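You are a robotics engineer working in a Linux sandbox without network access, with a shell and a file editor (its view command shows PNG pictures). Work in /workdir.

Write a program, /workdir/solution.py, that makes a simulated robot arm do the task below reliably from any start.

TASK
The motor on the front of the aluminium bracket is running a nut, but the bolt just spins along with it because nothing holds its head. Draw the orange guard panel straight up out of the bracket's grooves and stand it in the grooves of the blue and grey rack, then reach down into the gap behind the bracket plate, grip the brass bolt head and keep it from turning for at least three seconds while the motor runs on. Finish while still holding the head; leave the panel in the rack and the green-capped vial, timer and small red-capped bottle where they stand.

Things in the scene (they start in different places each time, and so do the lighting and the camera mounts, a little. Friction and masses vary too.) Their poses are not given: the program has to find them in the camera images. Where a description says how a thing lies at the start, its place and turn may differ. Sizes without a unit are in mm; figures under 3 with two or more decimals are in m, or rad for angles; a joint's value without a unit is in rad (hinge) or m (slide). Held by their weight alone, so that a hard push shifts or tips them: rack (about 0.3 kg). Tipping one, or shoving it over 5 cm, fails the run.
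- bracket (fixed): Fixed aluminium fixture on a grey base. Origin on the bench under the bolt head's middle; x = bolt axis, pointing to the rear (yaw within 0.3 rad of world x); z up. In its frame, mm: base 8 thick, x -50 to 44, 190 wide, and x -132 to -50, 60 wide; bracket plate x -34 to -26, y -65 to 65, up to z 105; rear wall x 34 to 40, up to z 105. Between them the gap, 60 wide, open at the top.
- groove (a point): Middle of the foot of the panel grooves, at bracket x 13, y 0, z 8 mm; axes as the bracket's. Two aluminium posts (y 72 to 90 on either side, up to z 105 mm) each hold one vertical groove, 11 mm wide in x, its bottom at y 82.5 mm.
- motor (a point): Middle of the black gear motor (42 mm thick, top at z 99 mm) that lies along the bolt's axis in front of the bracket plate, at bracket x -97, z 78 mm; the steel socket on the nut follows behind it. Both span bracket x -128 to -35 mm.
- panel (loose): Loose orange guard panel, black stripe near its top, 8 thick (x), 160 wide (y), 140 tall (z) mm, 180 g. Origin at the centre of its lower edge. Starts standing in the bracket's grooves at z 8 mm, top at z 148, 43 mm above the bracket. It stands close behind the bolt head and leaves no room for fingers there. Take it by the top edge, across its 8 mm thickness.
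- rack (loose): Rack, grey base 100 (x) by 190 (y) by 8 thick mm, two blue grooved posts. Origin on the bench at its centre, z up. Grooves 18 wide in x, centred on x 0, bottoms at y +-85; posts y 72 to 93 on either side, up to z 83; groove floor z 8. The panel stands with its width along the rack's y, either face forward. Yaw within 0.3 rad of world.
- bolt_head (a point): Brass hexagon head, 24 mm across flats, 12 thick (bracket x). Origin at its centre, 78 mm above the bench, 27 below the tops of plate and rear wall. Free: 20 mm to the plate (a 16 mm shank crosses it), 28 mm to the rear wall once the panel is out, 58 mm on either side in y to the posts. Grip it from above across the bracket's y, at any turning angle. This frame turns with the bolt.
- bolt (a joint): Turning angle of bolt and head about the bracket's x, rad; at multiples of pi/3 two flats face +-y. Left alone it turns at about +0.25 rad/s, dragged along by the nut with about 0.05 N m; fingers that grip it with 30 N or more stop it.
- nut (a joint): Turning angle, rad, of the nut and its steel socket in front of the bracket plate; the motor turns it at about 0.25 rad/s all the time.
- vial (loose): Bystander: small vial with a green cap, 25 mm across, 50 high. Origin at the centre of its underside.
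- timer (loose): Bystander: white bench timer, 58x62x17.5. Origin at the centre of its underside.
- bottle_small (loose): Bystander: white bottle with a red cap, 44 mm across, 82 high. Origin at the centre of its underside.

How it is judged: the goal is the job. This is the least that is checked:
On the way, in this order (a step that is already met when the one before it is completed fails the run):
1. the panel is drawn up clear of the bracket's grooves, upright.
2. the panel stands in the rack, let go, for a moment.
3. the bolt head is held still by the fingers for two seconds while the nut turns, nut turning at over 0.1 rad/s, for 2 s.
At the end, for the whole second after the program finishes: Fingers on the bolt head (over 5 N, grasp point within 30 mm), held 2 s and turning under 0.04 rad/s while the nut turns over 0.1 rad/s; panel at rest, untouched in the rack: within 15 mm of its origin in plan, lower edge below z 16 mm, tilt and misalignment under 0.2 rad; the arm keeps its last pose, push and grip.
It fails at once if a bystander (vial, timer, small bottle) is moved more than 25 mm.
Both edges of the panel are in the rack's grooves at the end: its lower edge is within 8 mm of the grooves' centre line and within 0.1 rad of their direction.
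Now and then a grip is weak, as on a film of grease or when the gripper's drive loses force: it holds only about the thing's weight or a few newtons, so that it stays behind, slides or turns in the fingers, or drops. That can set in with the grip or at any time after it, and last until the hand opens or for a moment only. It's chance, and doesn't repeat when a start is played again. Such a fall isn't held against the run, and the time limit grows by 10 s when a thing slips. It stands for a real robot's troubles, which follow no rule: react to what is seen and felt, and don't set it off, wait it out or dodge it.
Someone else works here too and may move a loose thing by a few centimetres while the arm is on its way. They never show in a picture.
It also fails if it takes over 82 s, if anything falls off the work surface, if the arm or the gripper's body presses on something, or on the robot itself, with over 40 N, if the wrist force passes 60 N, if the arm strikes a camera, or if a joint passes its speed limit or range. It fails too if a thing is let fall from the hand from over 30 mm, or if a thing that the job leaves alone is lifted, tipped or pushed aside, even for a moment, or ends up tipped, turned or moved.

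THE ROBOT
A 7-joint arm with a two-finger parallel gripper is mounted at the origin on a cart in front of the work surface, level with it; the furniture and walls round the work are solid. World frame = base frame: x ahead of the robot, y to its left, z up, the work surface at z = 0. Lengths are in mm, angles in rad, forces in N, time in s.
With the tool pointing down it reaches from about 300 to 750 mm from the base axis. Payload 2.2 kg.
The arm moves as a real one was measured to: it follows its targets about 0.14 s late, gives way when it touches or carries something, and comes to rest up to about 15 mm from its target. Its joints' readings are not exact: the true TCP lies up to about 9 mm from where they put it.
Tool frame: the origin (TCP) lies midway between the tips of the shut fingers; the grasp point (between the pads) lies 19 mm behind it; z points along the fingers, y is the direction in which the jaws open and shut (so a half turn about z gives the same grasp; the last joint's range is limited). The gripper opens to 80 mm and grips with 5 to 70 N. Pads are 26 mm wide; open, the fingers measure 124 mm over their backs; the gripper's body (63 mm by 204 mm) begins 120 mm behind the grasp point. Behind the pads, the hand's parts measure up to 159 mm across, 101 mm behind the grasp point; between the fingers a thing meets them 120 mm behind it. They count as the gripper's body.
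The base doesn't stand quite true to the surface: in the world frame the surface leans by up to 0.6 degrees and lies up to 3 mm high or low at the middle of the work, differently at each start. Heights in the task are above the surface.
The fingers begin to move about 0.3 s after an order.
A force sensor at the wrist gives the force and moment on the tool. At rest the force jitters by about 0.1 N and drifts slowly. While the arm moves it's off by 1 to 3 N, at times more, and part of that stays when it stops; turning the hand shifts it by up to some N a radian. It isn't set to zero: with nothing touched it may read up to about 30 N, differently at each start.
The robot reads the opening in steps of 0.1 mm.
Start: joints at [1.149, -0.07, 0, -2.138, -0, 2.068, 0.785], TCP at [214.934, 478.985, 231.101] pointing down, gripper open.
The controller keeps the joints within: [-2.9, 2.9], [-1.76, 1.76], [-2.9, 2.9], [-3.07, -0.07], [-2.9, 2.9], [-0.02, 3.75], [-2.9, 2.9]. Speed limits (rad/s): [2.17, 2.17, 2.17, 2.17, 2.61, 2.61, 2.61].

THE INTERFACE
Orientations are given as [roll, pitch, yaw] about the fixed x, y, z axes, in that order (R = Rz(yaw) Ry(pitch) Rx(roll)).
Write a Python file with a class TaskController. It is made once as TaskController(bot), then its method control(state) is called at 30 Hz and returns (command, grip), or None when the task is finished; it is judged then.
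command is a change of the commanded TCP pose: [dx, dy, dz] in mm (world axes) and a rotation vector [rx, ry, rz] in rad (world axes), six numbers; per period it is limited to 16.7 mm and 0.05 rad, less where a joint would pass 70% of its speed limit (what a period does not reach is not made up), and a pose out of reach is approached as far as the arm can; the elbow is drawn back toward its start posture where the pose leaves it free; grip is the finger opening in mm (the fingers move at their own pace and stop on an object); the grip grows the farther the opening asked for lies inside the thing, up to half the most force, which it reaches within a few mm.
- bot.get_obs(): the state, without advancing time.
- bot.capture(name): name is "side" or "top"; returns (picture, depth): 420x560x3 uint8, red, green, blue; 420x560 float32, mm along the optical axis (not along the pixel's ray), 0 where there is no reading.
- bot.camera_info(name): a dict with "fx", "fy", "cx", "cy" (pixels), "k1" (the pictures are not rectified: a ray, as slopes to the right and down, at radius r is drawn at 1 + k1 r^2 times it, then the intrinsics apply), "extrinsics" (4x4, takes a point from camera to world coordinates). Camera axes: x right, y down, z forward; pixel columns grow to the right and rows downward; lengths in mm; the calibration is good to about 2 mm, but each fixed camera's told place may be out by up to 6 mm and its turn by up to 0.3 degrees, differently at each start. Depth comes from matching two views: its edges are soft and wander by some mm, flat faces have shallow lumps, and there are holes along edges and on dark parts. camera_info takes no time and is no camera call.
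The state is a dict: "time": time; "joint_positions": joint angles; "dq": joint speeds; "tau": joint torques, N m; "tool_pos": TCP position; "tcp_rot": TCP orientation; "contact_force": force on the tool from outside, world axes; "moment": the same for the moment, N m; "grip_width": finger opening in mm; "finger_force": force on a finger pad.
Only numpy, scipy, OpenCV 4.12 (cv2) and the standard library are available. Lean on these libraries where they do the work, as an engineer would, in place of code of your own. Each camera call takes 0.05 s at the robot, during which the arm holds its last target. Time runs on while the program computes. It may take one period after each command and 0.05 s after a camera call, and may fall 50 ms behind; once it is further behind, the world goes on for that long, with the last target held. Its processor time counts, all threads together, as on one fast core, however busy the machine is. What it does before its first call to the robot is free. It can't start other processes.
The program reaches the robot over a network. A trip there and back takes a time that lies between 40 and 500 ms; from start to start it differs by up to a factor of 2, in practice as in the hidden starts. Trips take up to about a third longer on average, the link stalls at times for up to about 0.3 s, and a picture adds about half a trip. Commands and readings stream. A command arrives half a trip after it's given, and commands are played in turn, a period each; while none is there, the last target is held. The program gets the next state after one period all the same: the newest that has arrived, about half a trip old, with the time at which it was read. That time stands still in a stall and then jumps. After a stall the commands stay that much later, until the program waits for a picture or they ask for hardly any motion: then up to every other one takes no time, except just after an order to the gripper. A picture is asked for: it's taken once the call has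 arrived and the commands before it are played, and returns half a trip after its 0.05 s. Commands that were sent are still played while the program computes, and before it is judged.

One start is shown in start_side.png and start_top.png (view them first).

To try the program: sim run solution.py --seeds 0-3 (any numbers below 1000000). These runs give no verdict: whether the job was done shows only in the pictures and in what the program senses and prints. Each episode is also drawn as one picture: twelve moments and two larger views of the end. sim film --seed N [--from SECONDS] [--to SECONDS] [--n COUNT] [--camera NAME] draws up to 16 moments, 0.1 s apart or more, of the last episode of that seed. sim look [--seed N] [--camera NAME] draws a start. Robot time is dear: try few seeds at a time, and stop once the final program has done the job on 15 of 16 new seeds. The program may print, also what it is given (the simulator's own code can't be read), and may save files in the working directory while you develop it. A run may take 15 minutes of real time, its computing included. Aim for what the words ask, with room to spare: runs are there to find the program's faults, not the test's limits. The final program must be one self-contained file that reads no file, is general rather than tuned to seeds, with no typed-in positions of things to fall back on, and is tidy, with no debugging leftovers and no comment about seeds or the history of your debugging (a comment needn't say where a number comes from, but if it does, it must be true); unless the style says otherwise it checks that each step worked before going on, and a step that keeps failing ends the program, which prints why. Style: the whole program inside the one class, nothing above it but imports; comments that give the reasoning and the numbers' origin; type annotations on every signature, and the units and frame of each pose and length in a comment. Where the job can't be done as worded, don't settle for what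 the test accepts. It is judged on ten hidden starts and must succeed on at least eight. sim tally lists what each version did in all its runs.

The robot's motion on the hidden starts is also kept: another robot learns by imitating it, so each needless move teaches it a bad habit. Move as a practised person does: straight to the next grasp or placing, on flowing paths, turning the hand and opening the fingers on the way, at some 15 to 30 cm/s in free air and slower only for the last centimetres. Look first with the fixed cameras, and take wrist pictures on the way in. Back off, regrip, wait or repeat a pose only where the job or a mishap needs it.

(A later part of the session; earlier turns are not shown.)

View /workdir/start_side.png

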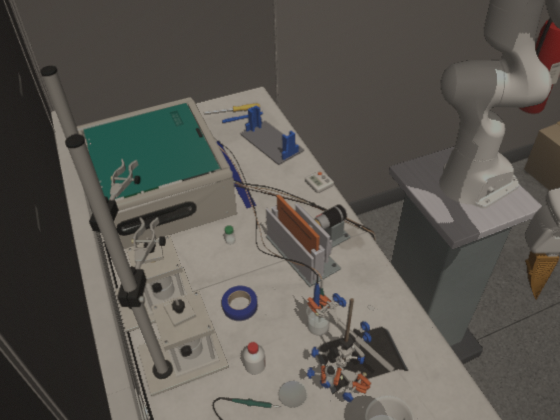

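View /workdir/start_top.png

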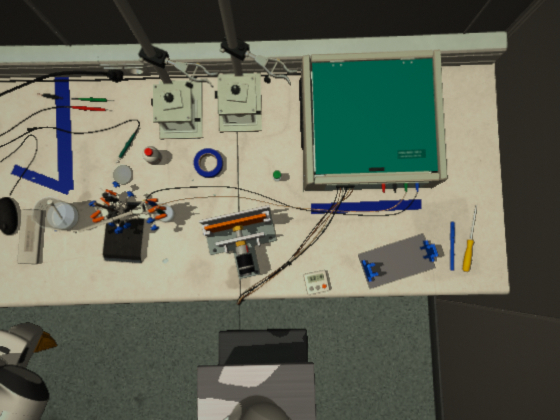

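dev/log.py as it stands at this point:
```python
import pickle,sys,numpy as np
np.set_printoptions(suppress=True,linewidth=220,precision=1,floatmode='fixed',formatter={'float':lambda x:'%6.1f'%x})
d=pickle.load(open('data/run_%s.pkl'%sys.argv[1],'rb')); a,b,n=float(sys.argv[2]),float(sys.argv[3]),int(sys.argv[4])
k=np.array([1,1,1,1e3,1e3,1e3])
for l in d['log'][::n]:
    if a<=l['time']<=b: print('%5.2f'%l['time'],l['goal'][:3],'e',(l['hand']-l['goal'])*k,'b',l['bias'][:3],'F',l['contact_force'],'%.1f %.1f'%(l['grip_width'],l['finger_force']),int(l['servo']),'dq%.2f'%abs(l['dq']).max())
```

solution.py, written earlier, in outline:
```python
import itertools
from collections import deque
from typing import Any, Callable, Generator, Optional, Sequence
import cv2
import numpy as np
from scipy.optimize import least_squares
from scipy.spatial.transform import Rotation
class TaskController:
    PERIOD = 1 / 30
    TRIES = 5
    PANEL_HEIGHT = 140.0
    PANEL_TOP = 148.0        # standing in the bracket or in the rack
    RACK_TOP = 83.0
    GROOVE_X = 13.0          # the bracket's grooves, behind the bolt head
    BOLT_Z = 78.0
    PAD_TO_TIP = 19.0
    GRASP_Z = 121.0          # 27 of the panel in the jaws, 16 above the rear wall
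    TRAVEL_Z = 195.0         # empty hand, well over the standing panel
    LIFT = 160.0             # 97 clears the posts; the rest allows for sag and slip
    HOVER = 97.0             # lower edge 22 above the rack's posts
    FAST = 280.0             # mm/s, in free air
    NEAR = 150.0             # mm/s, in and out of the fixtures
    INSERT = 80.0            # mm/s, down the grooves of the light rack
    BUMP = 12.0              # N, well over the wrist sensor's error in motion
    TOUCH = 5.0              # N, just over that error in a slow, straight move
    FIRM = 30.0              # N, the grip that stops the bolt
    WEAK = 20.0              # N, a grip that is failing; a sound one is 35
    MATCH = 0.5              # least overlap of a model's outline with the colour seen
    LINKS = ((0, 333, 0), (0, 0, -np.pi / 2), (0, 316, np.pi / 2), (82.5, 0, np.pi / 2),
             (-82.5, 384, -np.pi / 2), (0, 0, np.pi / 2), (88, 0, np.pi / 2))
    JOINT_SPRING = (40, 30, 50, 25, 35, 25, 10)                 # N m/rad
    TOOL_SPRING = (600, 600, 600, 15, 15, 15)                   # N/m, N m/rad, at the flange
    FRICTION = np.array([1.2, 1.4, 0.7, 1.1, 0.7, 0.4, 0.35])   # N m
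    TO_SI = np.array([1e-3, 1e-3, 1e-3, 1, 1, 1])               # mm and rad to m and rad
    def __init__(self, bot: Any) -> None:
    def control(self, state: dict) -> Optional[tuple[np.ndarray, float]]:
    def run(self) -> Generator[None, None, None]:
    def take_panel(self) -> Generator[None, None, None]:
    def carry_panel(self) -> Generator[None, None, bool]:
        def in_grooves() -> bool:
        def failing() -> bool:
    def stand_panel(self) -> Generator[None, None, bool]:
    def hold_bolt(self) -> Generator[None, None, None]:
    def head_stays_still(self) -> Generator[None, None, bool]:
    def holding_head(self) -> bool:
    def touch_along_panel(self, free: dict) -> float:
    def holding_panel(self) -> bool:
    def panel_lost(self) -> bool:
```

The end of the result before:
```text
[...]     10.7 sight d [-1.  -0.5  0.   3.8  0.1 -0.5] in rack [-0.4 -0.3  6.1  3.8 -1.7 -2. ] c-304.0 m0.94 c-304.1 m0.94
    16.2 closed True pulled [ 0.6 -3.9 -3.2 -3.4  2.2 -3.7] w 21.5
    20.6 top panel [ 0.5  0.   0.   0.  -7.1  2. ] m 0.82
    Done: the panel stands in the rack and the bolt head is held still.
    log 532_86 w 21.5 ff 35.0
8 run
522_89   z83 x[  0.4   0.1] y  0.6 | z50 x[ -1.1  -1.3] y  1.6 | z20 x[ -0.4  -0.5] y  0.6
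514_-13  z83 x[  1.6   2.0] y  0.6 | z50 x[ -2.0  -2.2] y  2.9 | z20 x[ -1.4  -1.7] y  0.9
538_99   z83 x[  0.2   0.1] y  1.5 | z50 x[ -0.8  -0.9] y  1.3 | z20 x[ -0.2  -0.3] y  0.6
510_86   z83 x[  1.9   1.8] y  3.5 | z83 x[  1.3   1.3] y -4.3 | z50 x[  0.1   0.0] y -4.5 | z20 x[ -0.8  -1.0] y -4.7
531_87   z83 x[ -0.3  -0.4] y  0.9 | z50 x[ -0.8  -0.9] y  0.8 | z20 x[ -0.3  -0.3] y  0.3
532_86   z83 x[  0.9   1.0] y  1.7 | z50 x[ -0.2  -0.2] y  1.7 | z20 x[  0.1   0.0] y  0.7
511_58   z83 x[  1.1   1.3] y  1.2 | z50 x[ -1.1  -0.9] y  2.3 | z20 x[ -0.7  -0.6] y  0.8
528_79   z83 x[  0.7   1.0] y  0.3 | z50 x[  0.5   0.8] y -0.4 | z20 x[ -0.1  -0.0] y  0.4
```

```bash
cd /workdir; python3 dev/log.py 538_99 17.6 22.5 5 | cut -c1-185; echo; python3 dev/log.py 528_79 9.9 12.4 2 | cut -c1-185; echo; python3 dev/log.py 510_86 7.8 9.6 2 | cut -c1-185; python3 dev/ev.py | tail -9 | cut -c1-130; sim film --seed 16 --from 10.4 --to 12.6 --n 12 --camera side
```

```text
17.77 [ 531.8  100.9   59.0] e [   0.4    0.3   -3.1   -1.7    1.5   -2.4] b [  -0.4   -0.4    4.2] F [   3.7    9.5    4.2] 47.5 0.0 1 dq0.05
17.93 [ 531.8  100.9   59.0] e [  -0.0   -4.9   -4.0   -6.0    3.0   -4.5] b [  -0.4   -0.4    4.2] F [   0.4    5.7    6.5] 30.9 1.6 1 dq0.09
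18.10 [ 530.8   92.3   54.5] e [  -0.0    0.0   -0.0   -0.3   -0.1    0.3] b [  -0.4   -0.4    4.2] F [   0.3    5.4    6.5] 19.4 35.0 1 dq0.05
18.27 [ 530.8   92.3   54.5] e [  -0.1   -0.3   -0.1   -2.3   -0.6    0.7] b [  -0.4   -0.4    4.2] F [   0.4    9.6    8.2] 19.4 35.0 1 dq0.05
18.43 [ 530.8   92.3   54.5] e [  -0.1   -0.3   -0.1   -3.4   -1.0    0.3] b [  -0.4   -0.4    4.2] F [   0.5    9.2    8.8] 19.4 35.0 1 dq0.05
18.60 [ 530.8   92.3   54.5] e [  -0.1   -0.3   -0.1   -3.9   -1.2   -0.7] b [  -0.4   -0.4    4.2] F [   0.6    9.1    8.3] 19.4 35.0 1 dq0.04
18.77 [ 530.8   92.3   54.5] e [  -0.1   -0.3   -0.1   -4.1   -1.3   -1.0] b [  -0.4   -0.4    4.2] F [   0.6    9.1    8.2] 19.4 35.0 1 dq0.04
18.93 [ 530.8   92.3   54.5] e [  -0.1   -0.3   -0.1   -4.2   -1.3   -1.1] b [  -0.4   -0.4    4.2] F [   0.6    9.1    8.1] 19.4 35.0 1 dq0.04
19.09 [ 530.8   92.3   54.5] e [  -0.1   -0.3   -0.1   -4.3   -1.3   -1.1] b [  -0.4   -0.4    4.2] F [   0.8    9.1    8.0] 19.4 35.0 1 dq0.03
19.26 [ 530.8   92.3   54.5] e [  -0.1   -0.3   -0.1   -4.4   -1.3   -1.1] b [  -0.4   -0.4    4.2] F [   0.8    9.2    8.0] 19.4 35.0 1 dq0.03
19.43 [ 530.8   92.3   54.5] e [  -0.1   -0.3   -0.1   -4.4   -1.3   -1.0] b [  -0.4   -0.4    4.2] F [   0.8    9.2    7.8] 19.4 35.0 1 dq0.03
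19.60 [ 530.8   92.3   54.5] e [  -0.1   -0.3   -0.1   -4.5   -1.3   -1.0] b [  -0.4   -0.4    4.2] F [   0.9    9.2    7.6] 19.4 35.0 1 dq0.03
19.77 [ 530.8   92.3   54.5] e [  -0.1   -0.3   -0.1   -4.6   -1.3   -1.0] b [  -0.4   -0.4    4.2] F [   1.0    9.2    7.4] 19.4 35.0 1 dq0.03
19.93 [ 530.8   92.3   54.5] e [  -0.1   -0.3   -0.1   -4.6   -1.3   -1.0] b [  -0.4   -0.4    4.2] F [   1.0    9.3    7.4] 19.4 35.0 1 dq0.03
20.10 [ 530.8   92.3   54.5] e [  -0.1   -0.3   -0.1   -4.7   -1.3   -1.0] b [  -0.4   -0.4    4.2] F [   1.0    9.2    7.3] 19.4 35.0 1 dq0.03
20.27 [ 530.8   92.3   54.5] e [  -0.1   -0.3   -0.1   -4.8   -1.3   -1.0] b [  -0.4   -0.4    4.2] F [   1.1    9.3    7.2] 19.4 35.0 1 dq0.02
20.43 [ 530.8   92.3   54.5] e [  -0.1   -0.3   -0.1   -4.8   -1.3   -1.0] b [  -0.4   -0.4    4.2] F [   1.0    9.3    7.3] 19.4 35.0 1 dq0.02
20.60 [ 530.8   92.3   54.5] e [  -0.1   -0.3   -0.1   -4.8   -1.3   -1.0] b [  -0.4   -0.4    4.2] F [   1.1    9.3    7.2] 19.4 35.0 1 dq0.02
20.77 [ 530.8   92.3   54.5] e [  -0.1   -0.3   -0.1   -4.9   -1.3   -1.0] b [  -0.4   -0.4    4.2] F [   1.1    9.3    7.2] 19.4 35.0 1 dq0.02
20.93 [ 530.8   92.3   54.5] e [  -0.1   -0.3   -0.1   -4.9   -1.4   -1.1] b [  -0.4   -0.4    4.2] F [   1.2    9.3    7.2] 19.4 35.0 1 dq0.02
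21.10 [ 530.8   92.3   54.5] e [  -0.1   -0.3   -0.0   -5.0   -1.4   -1.0] b [  -0.4   -0.4    4.2] F [   1.1    9.3    7.1] 19.4 35.0 1 dq0.02
21.27 [ 530.8   92.3   54.5] e [  -0.1   -0.3   -0.0   -5.0   -1.4   -1.0] b [  -0.4   -0.4    4.2] F [   1.2    9.3    7.0] 19.4 35.0 1 dq0.02
21.43 [ 530.8   92.3   54.5] e [  -0.1   -0.3   -0.0   -5.0   -1.4   -1.0] b [  -0.4   -0.4    4.2] F [   1.2    9.2    7.0] 19.4 35.0 1 dq0.02
21.60 [ 530.8   92.3   54.5] e [  -0.1   -0.3   -0.0   -5.0   -1.4   -1.0] b [  -0.4   -0.4    4.2] F [   1.2    9.2    7.1] 19.4 35.0 1 dq0.01
21.77 [ 530.8   92.3   54.5] e [  -0.1   -0.3   -0.0   -5.1   -1.4   -1.0] b [  -0.4   -0.4    4.2] F [   1.3    9.3    6.9] 19.4 35.0 1 dq0.01
21.93 [ 530.8   92.3   54.5] e [  -0.1   -0.3   -0.0   -5.1   -1.4   -1.0] b [  -0.4   -0.4    4.2] F [   1.2    9.2    7.1] 19.4 35.0 1 dq0.01

 9.96 [ 511.5 -306.6  115.4] e [   0.2    0.1   21.7   -0.3   -0.5   -0.7] b [  -0.1   -1.1    6.6] F [   4.3    0.6    0.7] 6.2 35.0 1 dq0.19
10.03 [ 511.5 -306.6  114.1] e [   0.0    0.2   17.6   -0.5   -0.5   -0.5] b [  -0.1   -1.2    6.5] F [   4.5   -0.2    1.0] 6.2 35.0 1 dq0.19
10.09 [ 511.5 -306.6  113.9] e [  -0.1    0.3   12.5   -0.6   -0.4   -0.3] b [  -0.0   -1.2    6.4] F [   4.6   -0.5    0.3] 6.2 35.0 1 dq0.18
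10.16 [ 511.5 -306.6  113.9] e [  -0.3    0.4    7.5   -0.2   -0.4   -0.3] b [   0.0   -1.2    6.3] F [   4.8    0.2    0.6] 6.2 35.0 1 dq0.15
10.22 [ 511.5 -306.6  113.9] e [  -0.5    0.4    3.1    0.5   -0.5   -0.3] b [   0.1   -1.3    6.3] F [   1.2    3.1   14.2] 6.2 35.0 1 dq0.14
10.55 [ 511.5 -306.6  113.9] e [   1.1    0.3    3.1   -4.3   -0.1   -0.0] b [   0.0   -1.3    6.3] F [   3.7    1.0    6.7] 6.2 35.0 1 dq0.01
10.62 [ 511.5 -306.6  113.9] e [   1.1    0.3    3.1   -4.3   -0.2   -0.0] b [   0.0   -1.3    6.3] F [   3.6    0.9    6.8] 6.2 35.0 1 dq0.00
10.68 [ 511.5 -306.6  113.9] e [   1.1    0.3    3.1   -4.4   -0.2   -0.0] b [   0.0   -1.3    6.3] F [   3.6    1.0    6.9] 6.2 35.0 1 dq0.00
10.75 [ 511.5 -306.6  113.9] e [   1.1    0.3    3.1   -4.4   -0.3   -0.0] b [   0.0   -1.3    6.3] F [   3.6    0.9    6.9] 6.2 35.0 1 dq0.01
10.82 [ 511.5 -306.6  113.9] e [   1.1    0.3    3.1   -4.5   -0.4   -0.1] b [   0.0   -1.3    6.3] F [   3.6    0.8    7.2] 6.2 35.0 1 dq0.01
10.88 [ 511.5 -306.6  113.9] e [   1.2    0.4    3.1   -4.7   -0.6   -0.1] b [   0.0   -1.3    6.3] F [   3.5    0.9    7.7] 6.2 35.0 1 dq0.02
10.95 [ 511.5 -306.6  113.9] e [   1.2    0.4    3.1   -5.0   -0.9   -0.3] b [   0.0   -1.3    6.3] F [   3.3    1.1    7.6] 6.2 35.0 1 dq0.03
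11.02 [ 511.5 -306.6  113.9] e [   1.4    0.3    3.0   -5.7   -1.1   -0.3] b [   0.0   -1.3    6.3] F [   4.4    0.1    2.4] 9.7 0.0 1 dq0.04
11.08 [ 512.9 -306.2  117.0] e [   0.0   -0.0   -0.2   -0.3   -0.2   -0.1] b [   0.0   -1.3    6.3] F [   4.5    0.0    2.4] 15.5 0.2 1 dq0.05
11.15 [ 512.9 -306.2  118.5] e [   0.1   -0.1   -1.7   -0.8   -0.5   -0.3] b [   0.0   -1.3    6.3] F [   4.4    0.1    2.6] 21.9 0.0 1 dq0.05
11.22 [ 512.9 -306.2  122.2] e [   0.0   -0.3   -5.5   -1.0   -0.7   -0.2] b [   0.0   -1.3    6.3] F [   4.5    0.1    2.7] 28.5 0.0 1 dq0.05
11.28 [ 512.9 -306.2  128.7] e [   0.2   -0.4  -12.0   -1.9   -0.9   -0.3] b [   0.0   -1.3    6.3] F [   4.6   -0.0    2.6] 35.1 0.0 1 dq0.05
11.35 [ 512.9 -306.2  138.0] e [   0.3   -0.3  -21.3   -2.5   -1.4   -0.4] b [   0.0   -1.3    6.3] F [   4.6    0.2    2.5] 41.8 0.0 1 dq0.05
11.42 [ 512.9 -306.2  149.6] e [   0.3   -0.1  -32.6   -2.8   -2.2   -0.4] b [   0.0   -1.3    6.3] F [   4.8    0.1    2.1] 48.5 0.0 1 dq0.05
11.48 [ 512.9 -306.2  162.2] e [  -0.1    0.6  -43.6   -1.2   -4.6   -0.1] b [   0.0   -1.3    6.3] F [   4.4    0.2    1.3] 55.1 0.0 1 dq0.16
11.55 [ 512.9 -306.2  173.8] e [  -0.1    0.9  -50.9    0.9   -7.0    0.6] b [   0.0   -1.3    6.3] F [   4.6    0.0    1.7] 61.2 0.0 1 dq0.25
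11.62 [ 512.9 -306.2  183.1] e [   0.4    0.9  -53.2    2.2   -8.5    1.1] b [  -0.0   -1.4    6.2] F [   4.3   -0.2    0.9] 63.3 0.0 1 dq0.33
11.68 [ 512.9 -305.6  189.6] e [   1.1    0.1  -49.9    2.8   -9.5    3.9] b [  -0.1   -1.4    6.1] F [   4.5    0.1    1.1] 63.8 0.0 1 dq0.40
11.75 [ 512.9 -303.3  193.3] e [   1.6   -2.3  -41.6    2.6  -10.1   13.0] b [  -0.2   -1.5    5.9] F [   4.8   -0.7    2.7] 63.9 0.0 1 dq0.43
11.82 [ 513.0 -298.6  194.8] e [   2.0   -7.2  -30.0    1.2  -10.0   31.8] b [  -0.4   -1.5    5.7] F [   4.9   -0.2    3.2] 64.0 0.0 1 dq0.41
11.88 [ 513.1 -290.7  195.0] e [   2.1  -15.1  -17.6   -1.3   -9.0   61.9] b [  -0.6   -1.5    6.0] F [   5.2    0.7    3.9] 64.0 0.0 1 dq0.34
11.95 [ 513.3 -279.7  195.0] e [   1.9  -25.9   -7.1   -4.3   -7.3  102.0] b [  -0.9   -1.6    5.9] F [   4.2    0.3    3.6] 64.0 0.0 1 dq0.23
12.02 [ 513.5 -265.9  195.0] e [   1.5  -38.6    0.2   -7.3   -4.7  148.3] b [  -1.2   -1.4    5.7] F [   3.9   -0.1    4.1] 64.0 0.0 1 dq0.25
12.08 [ 513.8 -249.8  195.0] e [   1.6  -52.1    4.4   -9.9   -0.9  195.6] b [  -1.4   -1.2    5.0] F [   4.4   -0.9    4.0] 64.0 0.0 1 dq0.46
12.15 [ 514.0 -232.5  195.0] e [   1.7  -64.1    5.7   -9.7    1.1  237.7] b [  -1.7   -1.0    4.3] F [   3.3   -1.3    2.9] 64.0 0.0 1 dq0.68
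12.22 [ 514.3 -214.9  195.0] e [   1.9  -73.7    5.1   -8.3    1.8  269.8] b [  -1.9   -1.1    3.9] F [   3.8   -1.4    3.7] 64.0 0.0 1 dq0.91
12.28 [ 514.6 -197.3  195.0] e [   2.3  -80.1    3.4   -6.0    1.8  291.4] b [  -2.1   -1.3    3.7] F [   3.9   -1.2    3.3] 64.0 0.0 1 dq1.13
12.35 [ 514.9 -179.8  195.0] e [   3.0  -83.4    1.4   -3.1    1.5  305.1] b [  -2.3   -1.5    3.7] F [   2.9   -0.9    3.8] 64.0 0.0 1 dq1.30

 7.86 [ 455.3 -306.7  214.5] e [   1.5    0.9   -1.2    9.3    1.3    2.9] b [   0.6    0.5    6.3] F [  -0.9    9.1    0.3] 6.1 35.0 1 dq0.14
 7.92 [ 455.3 -306.7  214.5] e [   1.4   -0.3   -4.0    8.6    1.6    0.6] b [   0.3    0.2    7.0] F [  -0.5    8.6    0.5] 6.1 35.0 1 dq0.14
 8.29 [ 455.0 -307.2  214.4] e [   1.3   -0.6   -3.9    8.2    1.7   -1.1] b [   0.3    0.2    7.0] F [  -0.7    8.7    1.3] 6.1 35.0 1 dq0.02
 8.36 [ 453.8 -309.1  214.1] e [   2.5    1.2   -3.6    8.1    1.7   -1.3] b [   0.3    0.2    7.0] F [  -0.7    8.7    1.3] 6.1 35.0 1 dq0.01
 8.43 [ 451.5 -312.6  213.6] e [   4.9    4.8   -3.1    7.8    1.7   -1.0] b [   0.3    0.2    7.0] F [  -0.6    8.9    1.3] 6.1 35.0 1 dq0.03
 8.49 [ 448.3 -317.4  212.9] e [   8.2    9.6   -2.4    7.5    1.7   -0.6] b [   0.3    0.2    7.2] F [  -0.5    8.8    1.3] 6.1 35.0 1 dq0.06
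 8.56 [ 444.8 -322.7  212.1] e [  11.5   14.7   -1.6    7.2    1.6    0.4] b [   0.1    0.4    7.9] F [  -0.2    9.2    1.2] 6.1 35.0 1 dq0.09
 8.62 [ 441.7 -327.5  211.4] e [  14.1   18.6   -0.9    6.9    1.5    1.1] b [  -0.1    0.6    8.6] F [  -0.4    9.2    1.3] 6.1 35.0 1 dq0.13
 8.69 [ 439.4 -331.0  210.8] e [  14.7   19.4   -0.4    6.5    1.4    1.9] b [  -0.3    0.7    9.0] F [  -0.4    9.2    1.2] 6.1 35.0 1 dq0.16
 8.75 [ 438.2 -332.9  210.5] e [  13.7   17.8   -0.1    6.2    1.5    2.2] b [  -0.5    0.7    9.2] F [  -0.8    8.6    1.8] 6.1 35.0 1 dq0.19
 8.82 [ 437.8 -333.4  209.8] e [  10.2   12.6    0.6    5.8    1.6    2.3] b [  -0.6    0.8    9.2] F [  -1.0    9.0    1.1] 6.1 35.0 1 dq0.21
 8.89 [ 437.8 -333.4  207.7] e [   6.3    7.0    2.8    5.4    1.7    1.6] b [  -0.7    0.9    9.3] F [  -1.7    7.9    1.6] 6.1 35.0 1 dq0.21
 8.96 [ 437.8 -333.4  203.8] e [   2.8    2.1    6.7    5.1    1.8    0.7] b [  -0.8    1.0    9.3] F [  -2.2    7.9    0.8] 6.1 35.0 1 dq0.19
 9.02 [ 437.8 -333.4  198.7] e [   0.5   -1.2   11.8    4.7    1.9   -0.2] b [  -0.8    1.3    9.3] F [  -1.0    8.0    1.2] 6.1 35.0 1 dq0.17
 9.08 [ 437.8 -333.4  193.3] e [  -0.9   -3.4   17.0    4.1    2.1   -0.9] b [  -0.5    1.9    9.3] F [  -1.5    8.1    1.6] 6.1 35.0 1 dq0.14
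 9.16 [ 437.8 -333.4  188.0] e [  -1.0   -3.6   21.3    1.6    1.6   -1.3] b [  -0.3    2.5    9.2] F [  -1.0    7.8    1.7] 6.1 35.0 1 dq0.11
 9.22 [ 437.8 -333.4  182.6] e [  -0.2   -2.4   24.5   -2.3    0.1   -1.3] b [  -0.3    2.8    9.0] F [  -0.7    8.4    1.6] 6.1 35.0 1 dq0.15
 9.29 [ 437.8 -333.4  177.2] e [   0.4   -0.6   26.6   -5.7   -1.1   -0.8] b [  -0.4    2.7    9.1] F [  -1.4    8.2    1.5] 6.1 35.0 1 dq0.18
 9.36 [ 437.8 -333.4  171.9] e [   0.7    1.2   27.7   -8.0   -1.8   -0.0] b [  -0.6    2.3    9.0] F [  -1.2    8.3    1.3] 6.1 35.0 1 dq0.20
 9.43 [ 437.8 -333.4  166.5] e [   0.7    2.7   28.1   -8.9   -2.2    0.8] b [  -0.7    1.7    8.9] F [  -1.2    9.1    1.7] 6.1 35.0 1 dq0.20
 9.49 [ 437.8 -333.4  161.1] e [   0.6    3.5   28.2   -9.3   -1.6    1.3] b [  -0.8    1.3    8.7] F [  -1.5    8.2    4.9] 6.1 35.0 1 dq0.23
 9.56 [ 439.0 -330.7  187.6] e [   0.7   -1.2   -0.7   -2.7    2.8   -0.1] b [  -0.8    1.1    8.5] F [  -1.0    7.2    8.4] 6.1 35.0 1 dq0.12
522_89   x 0.1 truth y 6.0 len 167.2 base y 1.5 len 191.8 err prior/free/4/2.5 [ -6.5  -4.2  -4.8  -5.3] d [  1.4   1.2  -0.1   0.
514_-13  x -0.9 truth y 2.3 len 158.5 base y 0.3 len 190.2 err prior/free/4/2.5 [ -2.8  -0.3  -1.3  -2.2] d [  2.9   0.6  -0.0   0
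538_99   x 0.1 truth y 0.9 len 160.2 base y 0.7 len 191.3 err prior/free/4/2.5 [ -1.0   0.8  -0.0  -0.5] d [ -0.1   0.5  -0.0   0.
510_86   x -0.5 truth y -0.9 len 159.1 base y 1.3 len 191.0 err prior/free/4/2.5 [ -2.9  -3.8  -3.5  -3.4] d [  1.2  -0.4  -0.0  -
531_87   x -0.1 truth y 2.9 len 157.8 base y 1.4 len 190.4 err prior/free/4/2.5 [ -2.7  -2.7  -2.7  -2.7] d [  0.8  -0.2   0.0   0
532_86   x 1.0 truth y 1.5 len 159.3 base y 1.3 len 191.6 err prior/free/4/2.5 [ -0.7  -1.9  -1.6  -1.3] d [ -2.1  -0.7   0.1   0.
511_58   x -1.0 truth y 3.3 len 157.8 base y 1.8 len 191.6 err prior/free/4/2.5 [ -3.0  -3.2  -3.0  -3.2] d [ -0.9  -0.2   0.0   0
528_79   x 7.9 truth y 6.7 len 158.9 base y 2.0 len 191.9 err prior/free/4/2.5 [ -5.1  -7.1  -7.0  -6.0] d [  2.6  -0.7   0.0   0.
[ -2.3  -2.0  -2.3  -2.4] [  2.2   2.3   1.9   1.7]
picture: /workdir/pics/part_1_16.png
```

View /workdir/pics/part_1_16.png

```bash
cd /workdir; ls pics | tail -30; python3 - <<'E'
import pickle,numpy as np,cv2,sys
sys.path.insert(0,'.')
from solution import TaskController as T
rows=[]
for k in('528_79','522_89','511_58','531_87'):
    d=pickle.load(open('data/run_%s.pkl'%k,'rb')); c=T.__new__(T); c.cameras=d['cams']; l=d['log'][-1]; p=d['shots'][-1][2]
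    u,v=c.project('top',l['rack'][None,:3]+[0,0,60])[0].astype(int); S=10; im=cv2.resize(p[v-24:v+24,u-50:u+50,::-1],None,fx=S,fy=S,interpolation=cv2.INTER_CUBIC)
    for b in [c.box((-4,4),(-80,80),(148,148)),c.box((-50,50),(-95,95),(8,8)),c.box((-15,15),(85,93),(83,83)),c.box((-15,15),(-85,-93),(83,83))]:
        q=(c.project('top',c.apply(c.matrix(l['rack']),b))-[u-50,v-24]+.5)*S; cv2.polylines(im,[cv2.convexHull(q.astype(np.int32))],True,(0,255,0))
    rows.append(im)
cv2.imwrite('dev/t.png',np.vstack([np.hstack(rows[:2]),np.hstack(rows[2:])]))
E
```

View /workdir/dev/t.png

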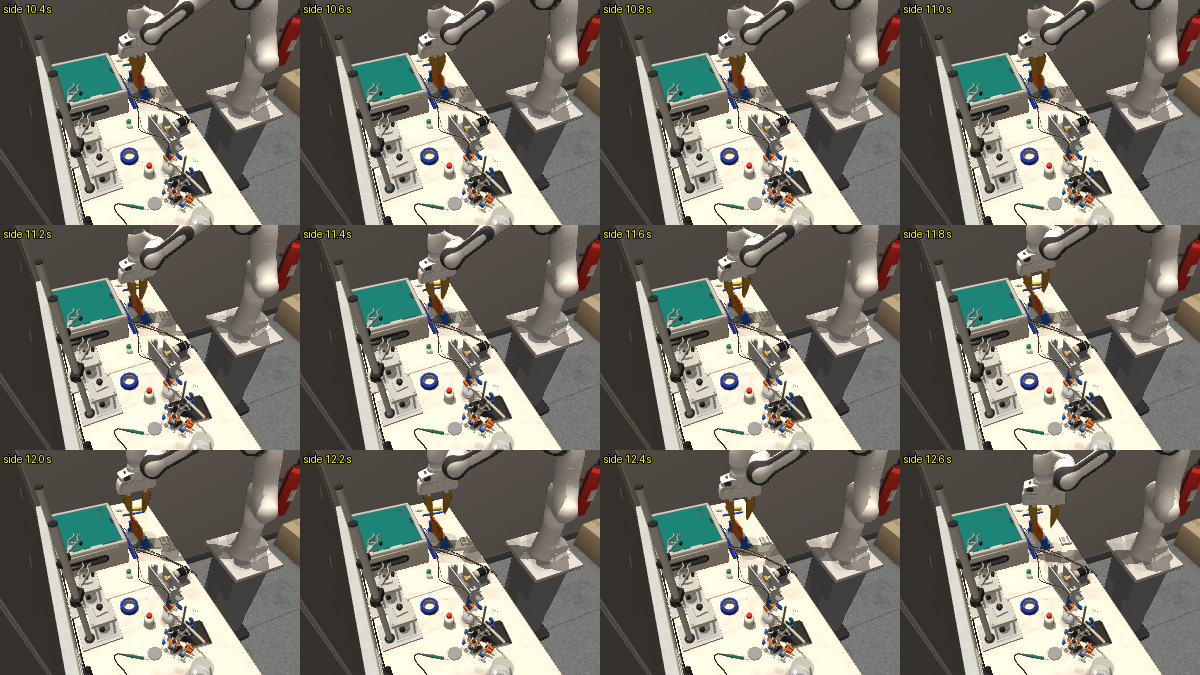

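```text
film_11_0.png
film_11_1.png
film_11_2.png
film_15_3.png
film_15_4.png
film_15_5.png
film_15_6.png
film_19_3.png
film_19_4.png
film_19_5.png
film_19_6.png
film_22_3.png
film_22_4.png
film_22_5.png
film_24_4.png
film_24_5.png
film_32_10.png
film_32_11.png
film_32_12.png
film_32_13.png
film_32_14.png
film_32_15.png
film_32_16.png
film_32_17.png
film_8_1.png
film_8_2.png
part_0_4.png
part_1_16.png
```

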